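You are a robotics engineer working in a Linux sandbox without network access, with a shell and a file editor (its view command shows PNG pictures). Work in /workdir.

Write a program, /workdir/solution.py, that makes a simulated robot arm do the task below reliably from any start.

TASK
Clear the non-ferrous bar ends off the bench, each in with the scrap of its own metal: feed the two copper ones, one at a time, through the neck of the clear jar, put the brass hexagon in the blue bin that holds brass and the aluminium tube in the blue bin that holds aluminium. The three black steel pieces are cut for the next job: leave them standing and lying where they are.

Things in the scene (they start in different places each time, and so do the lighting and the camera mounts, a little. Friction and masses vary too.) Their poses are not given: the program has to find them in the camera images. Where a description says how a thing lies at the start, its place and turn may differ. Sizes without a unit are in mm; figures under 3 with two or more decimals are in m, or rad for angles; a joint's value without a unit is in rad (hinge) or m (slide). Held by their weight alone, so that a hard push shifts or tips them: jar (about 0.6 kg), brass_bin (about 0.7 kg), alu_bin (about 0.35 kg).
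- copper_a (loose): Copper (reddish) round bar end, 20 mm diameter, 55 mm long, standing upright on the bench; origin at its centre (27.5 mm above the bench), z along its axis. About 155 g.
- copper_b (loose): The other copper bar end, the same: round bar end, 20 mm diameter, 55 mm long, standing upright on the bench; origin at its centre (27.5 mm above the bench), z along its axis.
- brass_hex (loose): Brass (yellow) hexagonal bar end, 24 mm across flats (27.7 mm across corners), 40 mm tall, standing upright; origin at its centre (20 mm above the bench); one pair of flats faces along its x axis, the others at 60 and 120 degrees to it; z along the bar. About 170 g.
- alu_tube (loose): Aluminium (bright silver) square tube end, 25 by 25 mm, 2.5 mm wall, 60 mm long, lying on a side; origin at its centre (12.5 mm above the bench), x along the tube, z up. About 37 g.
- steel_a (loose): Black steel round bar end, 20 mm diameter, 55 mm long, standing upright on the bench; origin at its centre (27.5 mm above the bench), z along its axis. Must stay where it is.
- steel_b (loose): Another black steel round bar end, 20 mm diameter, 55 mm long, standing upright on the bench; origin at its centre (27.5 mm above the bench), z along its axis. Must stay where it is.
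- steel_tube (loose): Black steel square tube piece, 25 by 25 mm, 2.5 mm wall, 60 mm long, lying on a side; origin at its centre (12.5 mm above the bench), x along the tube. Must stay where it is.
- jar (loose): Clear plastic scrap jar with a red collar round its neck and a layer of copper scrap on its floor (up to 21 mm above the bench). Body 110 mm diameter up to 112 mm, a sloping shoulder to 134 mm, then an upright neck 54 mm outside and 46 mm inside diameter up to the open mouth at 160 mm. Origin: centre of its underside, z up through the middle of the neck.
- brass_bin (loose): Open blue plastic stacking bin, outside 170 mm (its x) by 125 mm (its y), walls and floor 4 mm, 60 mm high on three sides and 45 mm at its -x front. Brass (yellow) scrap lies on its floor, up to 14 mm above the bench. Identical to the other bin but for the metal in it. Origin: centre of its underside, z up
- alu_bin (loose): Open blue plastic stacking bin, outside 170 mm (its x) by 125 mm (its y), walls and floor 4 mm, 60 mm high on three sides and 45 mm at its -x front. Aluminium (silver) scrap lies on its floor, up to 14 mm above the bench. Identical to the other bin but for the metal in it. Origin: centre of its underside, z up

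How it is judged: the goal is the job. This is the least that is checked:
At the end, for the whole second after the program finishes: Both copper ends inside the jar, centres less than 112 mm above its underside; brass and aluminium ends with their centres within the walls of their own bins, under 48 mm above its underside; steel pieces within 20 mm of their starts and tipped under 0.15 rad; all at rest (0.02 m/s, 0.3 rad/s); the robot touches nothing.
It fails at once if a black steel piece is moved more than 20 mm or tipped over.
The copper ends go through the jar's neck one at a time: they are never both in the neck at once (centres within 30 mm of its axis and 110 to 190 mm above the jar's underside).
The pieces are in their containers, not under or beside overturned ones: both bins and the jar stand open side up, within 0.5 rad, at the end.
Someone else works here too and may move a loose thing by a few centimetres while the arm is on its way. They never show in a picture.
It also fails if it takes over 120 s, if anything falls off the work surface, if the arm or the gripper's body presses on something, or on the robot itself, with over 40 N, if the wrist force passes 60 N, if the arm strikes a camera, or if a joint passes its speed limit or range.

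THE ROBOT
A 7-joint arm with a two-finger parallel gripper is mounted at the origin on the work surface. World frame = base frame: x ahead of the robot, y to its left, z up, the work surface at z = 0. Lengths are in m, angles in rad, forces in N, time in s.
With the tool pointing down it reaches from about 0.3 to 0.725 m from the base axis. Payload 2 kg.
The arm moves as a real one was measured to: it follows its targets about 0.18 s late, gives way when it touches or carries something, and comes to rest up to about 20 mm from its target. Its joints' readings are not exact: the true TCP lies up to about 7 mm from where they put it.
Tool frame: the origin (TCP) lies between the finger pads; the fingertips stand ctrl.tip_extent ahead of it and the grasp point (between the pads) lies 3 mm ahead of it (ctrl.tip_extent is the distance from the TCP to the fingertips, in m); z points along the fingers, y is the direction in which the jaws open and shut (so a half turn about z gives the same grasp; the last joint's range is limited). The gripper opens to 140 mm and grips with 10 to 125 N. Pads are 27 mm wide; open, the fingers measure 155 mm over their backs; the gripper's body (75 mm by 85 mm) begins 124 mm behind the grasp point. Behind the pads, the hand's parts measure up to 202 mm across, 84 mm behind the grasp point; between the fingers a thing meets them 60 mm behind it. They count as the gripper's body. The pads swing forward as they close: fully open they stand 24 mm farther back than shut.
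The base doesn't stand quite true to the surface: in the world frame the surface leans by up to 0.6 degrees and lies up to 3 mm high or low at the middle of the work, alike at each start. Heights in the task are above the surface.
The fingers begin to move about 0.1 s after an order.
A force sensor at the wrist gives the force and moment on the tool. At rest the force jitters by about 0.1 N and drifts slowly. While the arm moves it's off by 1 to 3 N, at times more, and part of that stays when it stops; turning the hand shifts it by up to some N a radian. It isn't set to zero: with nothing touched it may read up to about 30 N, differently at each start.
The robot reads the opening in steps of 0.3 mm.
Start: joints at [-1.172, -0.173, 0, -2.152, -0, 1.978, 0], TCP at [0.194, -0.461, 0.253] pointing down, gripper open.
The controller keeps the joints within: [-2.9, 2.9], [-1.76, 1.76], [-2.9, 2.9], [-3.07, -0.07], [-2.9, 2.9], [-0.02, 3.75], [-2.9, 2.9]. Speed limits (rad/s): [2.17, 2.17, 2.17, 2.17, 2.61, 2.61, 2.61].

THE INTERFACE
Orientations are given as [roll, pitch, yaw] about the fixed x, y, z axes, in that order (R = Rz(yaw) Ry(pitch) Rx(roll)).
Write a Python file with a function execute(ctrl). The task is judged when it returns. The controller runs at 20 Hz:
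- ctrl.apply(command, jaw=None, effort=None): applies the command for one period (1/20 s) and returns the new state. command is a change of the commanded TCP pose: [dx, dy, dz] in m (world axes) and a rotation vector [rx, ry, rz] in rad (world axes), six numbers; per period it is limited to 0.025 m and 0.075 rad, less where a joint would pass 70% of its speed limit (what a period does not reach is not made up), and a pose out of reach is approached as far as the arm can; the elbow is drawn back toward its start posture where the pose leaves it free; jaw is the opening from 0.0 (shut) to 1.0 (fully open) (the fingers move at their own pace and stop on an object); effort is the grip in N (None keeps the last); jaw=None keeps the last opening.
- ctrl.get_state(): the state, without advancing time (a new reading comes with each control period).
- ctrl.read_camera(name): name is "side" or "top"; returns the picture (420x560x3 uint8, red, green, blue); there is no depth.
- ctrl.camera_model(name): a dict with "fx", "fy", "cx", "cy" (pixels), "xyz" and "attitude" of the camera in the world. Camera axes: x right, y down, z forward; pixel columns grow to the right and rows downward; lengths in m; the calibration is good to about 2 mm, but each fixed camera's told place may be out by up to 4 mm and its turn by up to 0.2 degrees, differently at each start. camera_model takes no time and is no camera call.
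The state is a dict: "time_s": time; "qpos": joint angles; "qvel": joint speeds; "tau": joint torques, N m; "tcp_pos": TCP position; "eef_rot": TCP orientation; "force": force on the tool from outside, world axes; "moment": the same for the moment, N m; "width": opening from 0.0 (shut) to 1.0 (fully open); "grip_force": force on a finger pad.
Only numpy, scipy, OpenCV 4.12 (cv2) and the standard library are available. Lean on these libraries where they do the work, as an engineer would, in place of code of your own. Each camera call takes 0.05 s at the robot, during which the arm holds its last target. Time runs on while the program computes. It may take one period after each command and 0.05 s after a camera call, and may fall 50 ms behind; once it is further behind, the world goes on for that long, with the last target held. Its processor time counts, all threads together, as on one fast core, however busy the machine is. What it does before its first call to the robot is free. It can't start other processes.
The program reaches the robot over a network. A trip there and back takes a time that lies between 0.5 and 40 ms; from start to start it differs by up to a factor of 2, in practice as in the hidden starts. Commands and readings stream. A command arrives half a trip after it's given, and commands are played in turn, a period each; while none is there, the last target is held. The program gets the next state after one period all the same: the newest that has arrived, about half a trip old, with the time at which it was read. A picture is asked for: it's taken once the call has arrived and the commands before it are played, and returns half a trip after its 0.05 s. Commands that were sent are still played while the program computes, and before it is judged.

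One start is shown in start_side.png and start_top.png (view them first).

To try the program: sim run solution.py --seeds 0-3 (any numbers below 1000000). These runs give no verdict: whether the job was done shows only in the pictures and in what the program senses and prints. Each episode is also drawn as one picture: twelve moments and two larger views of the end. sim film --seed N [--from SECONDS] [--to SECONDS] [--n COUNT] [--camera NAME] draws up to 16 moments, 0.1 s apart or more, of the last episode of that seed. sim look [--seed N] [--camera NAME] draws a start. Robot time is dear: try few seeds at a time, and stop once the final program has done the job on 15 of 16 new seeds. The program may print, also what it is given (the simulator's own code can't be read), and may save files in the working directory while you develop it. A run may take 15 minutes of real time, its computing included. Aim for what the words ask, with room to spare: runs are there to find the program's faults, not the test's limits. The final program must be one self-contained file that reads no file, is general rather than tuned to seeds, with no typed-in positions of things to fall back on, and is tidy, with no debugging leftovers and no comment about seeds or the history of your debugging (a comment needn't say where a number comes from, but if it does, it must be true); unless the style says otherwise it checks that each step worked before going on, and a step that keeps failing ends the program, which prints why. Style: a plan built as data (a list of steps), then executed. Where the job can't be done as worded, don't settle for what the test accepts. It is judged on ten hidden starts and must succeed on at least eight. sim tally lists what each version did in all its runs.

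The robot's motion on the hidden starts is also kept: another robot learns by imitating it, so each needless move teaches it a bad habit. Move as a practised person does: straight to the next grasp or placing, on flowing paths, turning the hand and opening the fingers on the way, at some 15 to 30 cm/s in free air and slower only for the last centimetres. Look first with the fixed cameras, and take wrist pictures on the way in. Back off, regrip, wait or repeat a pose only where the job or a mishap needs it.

View /workdir/start_side.png

View /workdir/start_top.png

```bash
cd /workdir; ls -la; sim --help; sim run --help; sim look --help; sim film --help; nproc; python3 -c "import cv2,scipy,numpy;print(cv2.__version__,scipy.__version__,numpy.__version__)"
```

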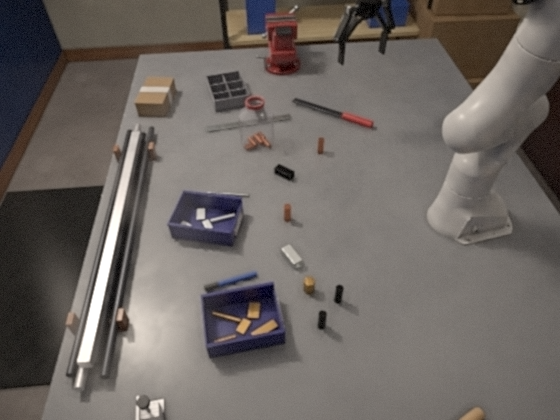

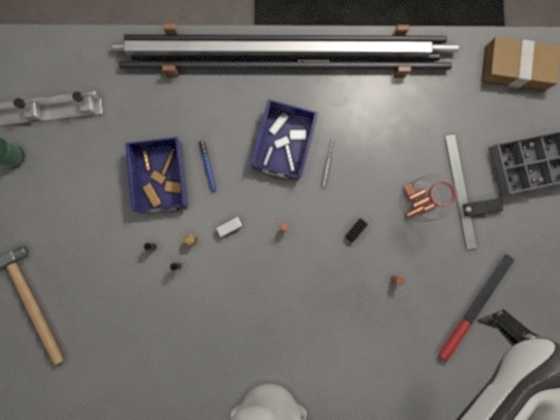

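```text
total 620
drwxr-xr-x  3 agent agent   4096 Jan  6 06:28 .
drwxr-xr-x 23 root  root    4096 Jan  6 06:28 ..
drwxr-xr-x  2 agent agent   4096 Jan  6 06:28 pics
-rw-r--r--  1 agent agent 319418 Jan  1  1970 start_side.png
-rw-r--r--  1 agent agent 301947 Jan  1  1970 start_top.png
usage: sim [-h] {run,look,film,tally} ...

positional arguments:
  {run,look,film,tally}

options:
  -h, --help            show this help message and exit
usage: sim run [-h] [--seeds SEEDS] [--film] program

positional arguments:
  program

options:
  -h, --help     show this help message and exit
  --seeds SEEDS
  --film
usage: sim look [-h] [--seed SEED] [--camera CAMERA]

options:
  -h, --help       show this help message and exit
  --seed SEED
  --camera CAMERA
usage: sim film [-h] [--seed SEED] [--from START] [--to STOP] [--n N]
                [--camera CAMERA]

options:
  -h, --help       show this help message and exit
  --seed SEED
  --from START
  --to STOP
  --n N
  --camera CAMERA
4
4.12.0 1.16.1 2.3.5
```

```bash
cd /workdir; mkdir -p data; cat > cap.py <<'E'
import numpy as np, pickle, time, os, glob
def execute(ctrl):
    d={'state':ctrl.get_state(),'tip':ctrl.tip_extent}
    for n in ('top','side'):
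        d[n]=[ctrl.read_camera(n) for _ in range(4)]
        d[n+'_m']=ctrl.camera_model(n)
    print(d['state'],d['tip'],d['top_m'],d['side_m'],[a for a in dir(ctrl) if a[0]!='_'])
    k=len(glob.glob('data/cap_*.pkl'))
    pickle.dump(d,open('data/cap_%d.pkl'%time.time_ns(),'wb'))
E
time sim run cap.py --seeds 0-2; ls data pics; time sim look --seed 3; ls pics; sim tally
```

```text
seed 0: ran (1.71 s)
  peaks (forces smoothed over 0.04 s; joint_speed as a share of its limit): {'wrist_N': 0.1, 'joint_speed': 0.0}
  printed:
    {'time_s': 0.0, 'qpos': array([-1.17195753e+00, -1.72043605e-01,  2.05525591e-05, -2.15349529e+00,
           -1.35890414e-07,  1.97815785e+00,  2.01661780e-05]), 'qvel': array([-7.20326549e-04, -4.67279517e-04, -5.25304832e-04,  2.00862498e-04,
            2.68815273e-04,  2.83383379e-04, -5.66208100e-05]), 'tau': array([ -0.25352919, -25.98174893,  -0.37973406,  24.20979547,
             0.6281526 ,   2.6336855 ,   0.1022308 ]), 'tcp_pos': array([ 0.19383735, -0.45993162,  0.25164864]), 'eef_rot': array([ 3.14158894,  0.00329384, -1.17195741]), 'force': array([ 2.92194809,  5.60097983, -9.38068377]), 'moment': array([ 0.1747271 , -0.01027275,  0.04646127]), 'grip_force': 0.0, 'width': 0.9991142857142856} 0.022 {'fx': 461.0123074026826, 'fy': 461.0123074026826, 'cx': 273.5766914027791, 'cy': 207.6501345432006, 'xyz': array([ 0.36658571, -0.00766047,  1.18409602]), 'attitude': array([-3.01713498, -0.00428182, -1.57674138])} {'fx': 439.144267222214, 'fy': 439.144267222214, 'cx': 277.08752913137124, 'cy': 215.23633190480382, 'xyz': array([0.53448674, 0.7671535 , 0.88525147]), 'attitude': array([-2.38924402, -0.00448435,  3.11528342])} ['IKError', 'apply', 'camera_model', 'get_state', 'read_camera', 'tip_extent']
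seed 1: ran (1.71 s)
  peaks (forces smoothed over 0.04 s; joint_speed as a share of its limit): {'wrist_N': 0.1, 'joint_speed': 0.0}
  printed:
    {'time_s': 0.0, 'qpos': array([-1.17194457e+00, -1.72031724e-01,  2.47314187e-06, -2.15350819e+00,
            3.52627364e-06,  1.97819214e+00, -5.45806841e-06]), 'qvel': array([-0.00062151, -0.00021631,  0.00076398,  0.00078547,  0.00035364,
           -0.00022956,  0.00013698]), 'tau': array([ -0.24517954, -25.91961961,  -0.34986622,  24.28375349,
             0.68349662,   2.65754752,   0.10125802]), 'tcp_pos': array([ 0.19383822, -0.45993675,  0.2516396 ]), 'eef_rot': array([-3.14158983,  0.00328433, -1.17193807]), 'force': array([ 0.8299333 , -5.35027544, -2.41922481]), 'moment': array([ 0.01461739, -0.00858926,  0.00809113]), 'grip_force': 0.0, 'width': 0.9991142857142856} 0.022 {'fx': 461.0123074026826, 'fy': 461.0123074026826, 'cx': 273.5766914027791, 'cy': 207.6501345432006, 'xyz': array([0.35134827, 0.00220712, 1.20658414]), 'attitude': array([-3.00801063e+00, -9.91913404e-05, -1.59090582e+00])} {'fx': 439.144267222214, 'fy': 439.144267222214, 'cx': 277.08752913137124, 'cy': 215.23633190480382, 'xyz': array([0.53386904, 0.78172168, 0.8993922 ]), 'attitude': array([-2.3969664 ,  0.0245519 ,  3.08003706])} ['IKError', 'apply', 'camera_model', 'get_state', 'read_camera', 'tip_extent']
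seed 2: ran (1.71 s)
  peaks (forces smoothed over 0.04 s; joint_speed as a share of its limit): {'wrist_N': 0.1, 'joint_speed': 0.0}
  printed:
    {'time_s': 0.0, 'qpos': array([-1.17192712e+00, -1.72031280e-01,  1.08110470e-05, -2.15349650e+00,
           -1.05782218e-05,  1.97820254e+00,  3.18164615e-06]), 'qvel': array([ 3.76699013e-04,  5.33092394e-05,  4.39332546e-04, -2.91794961e-04,
            2.70220519e-04, -5.74373124e-04, -7.19075984e-05]), 'tau': array([ -0.25465003, -25.97664728,  -0.44272342,  24.20911779,
             0.64517359,   2.63790213,   0.0350281 ]), 'tcp_pos': array([ 0.19384961, -0.45994079,  0.2516458 ]), 'eef_rot': array([ 3.14158109,  0.00326268, -1.17191547]), 'force': array([-0.21860065, -2.02999235, -8.05309627]), 'moment': array([ 0.0520826 , -0.11605359,  0.02656879]), 'grip_force': 0.0, 'width': 0.9991142857142856} 0.022 {'fx': 461.0123074026826, 'fy': 461.0123074026826, 'cx': 273.5766914027791, 'cy': 207.6501345432006, 'xyz': array([0.36099624, 0.02012575, 1.2097071 ]), 'attitude': array([-3.01382264, -0.02937306, -1.55619159])} {'fx': 439.144267222214, 'fy': 439.144267222214, 'cx': 277.08752913137124, 'cy': 215.23633190480382, 'xyz': array([0.529395  , 0.7844682 , 0.92074932]), 'attitude': array([-2.39701635,  0.00648215,  3.12734744])} ['IKError', 'apply', 'camera_model', 'get_state', 'read_camera', 'tip_extent']
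3 run
data:
cap_1799216909599695977.pkl
cap_1799216909600853317.pkl
cap_1799216909606340007.pkl

pics:
picture: /workdir/pics/look_1.png
look_1.png
version 1, cap.py: 3 runs, on seeds 0-2; peak wrist force 0 N, highest fall 0 mm
The program as it stands hasn't run.

real	0m4.503s
user	0m0.018s
sys	0m0.009s

real	0m1.687s
user	0m0.024s
sys	0m0.004s
```

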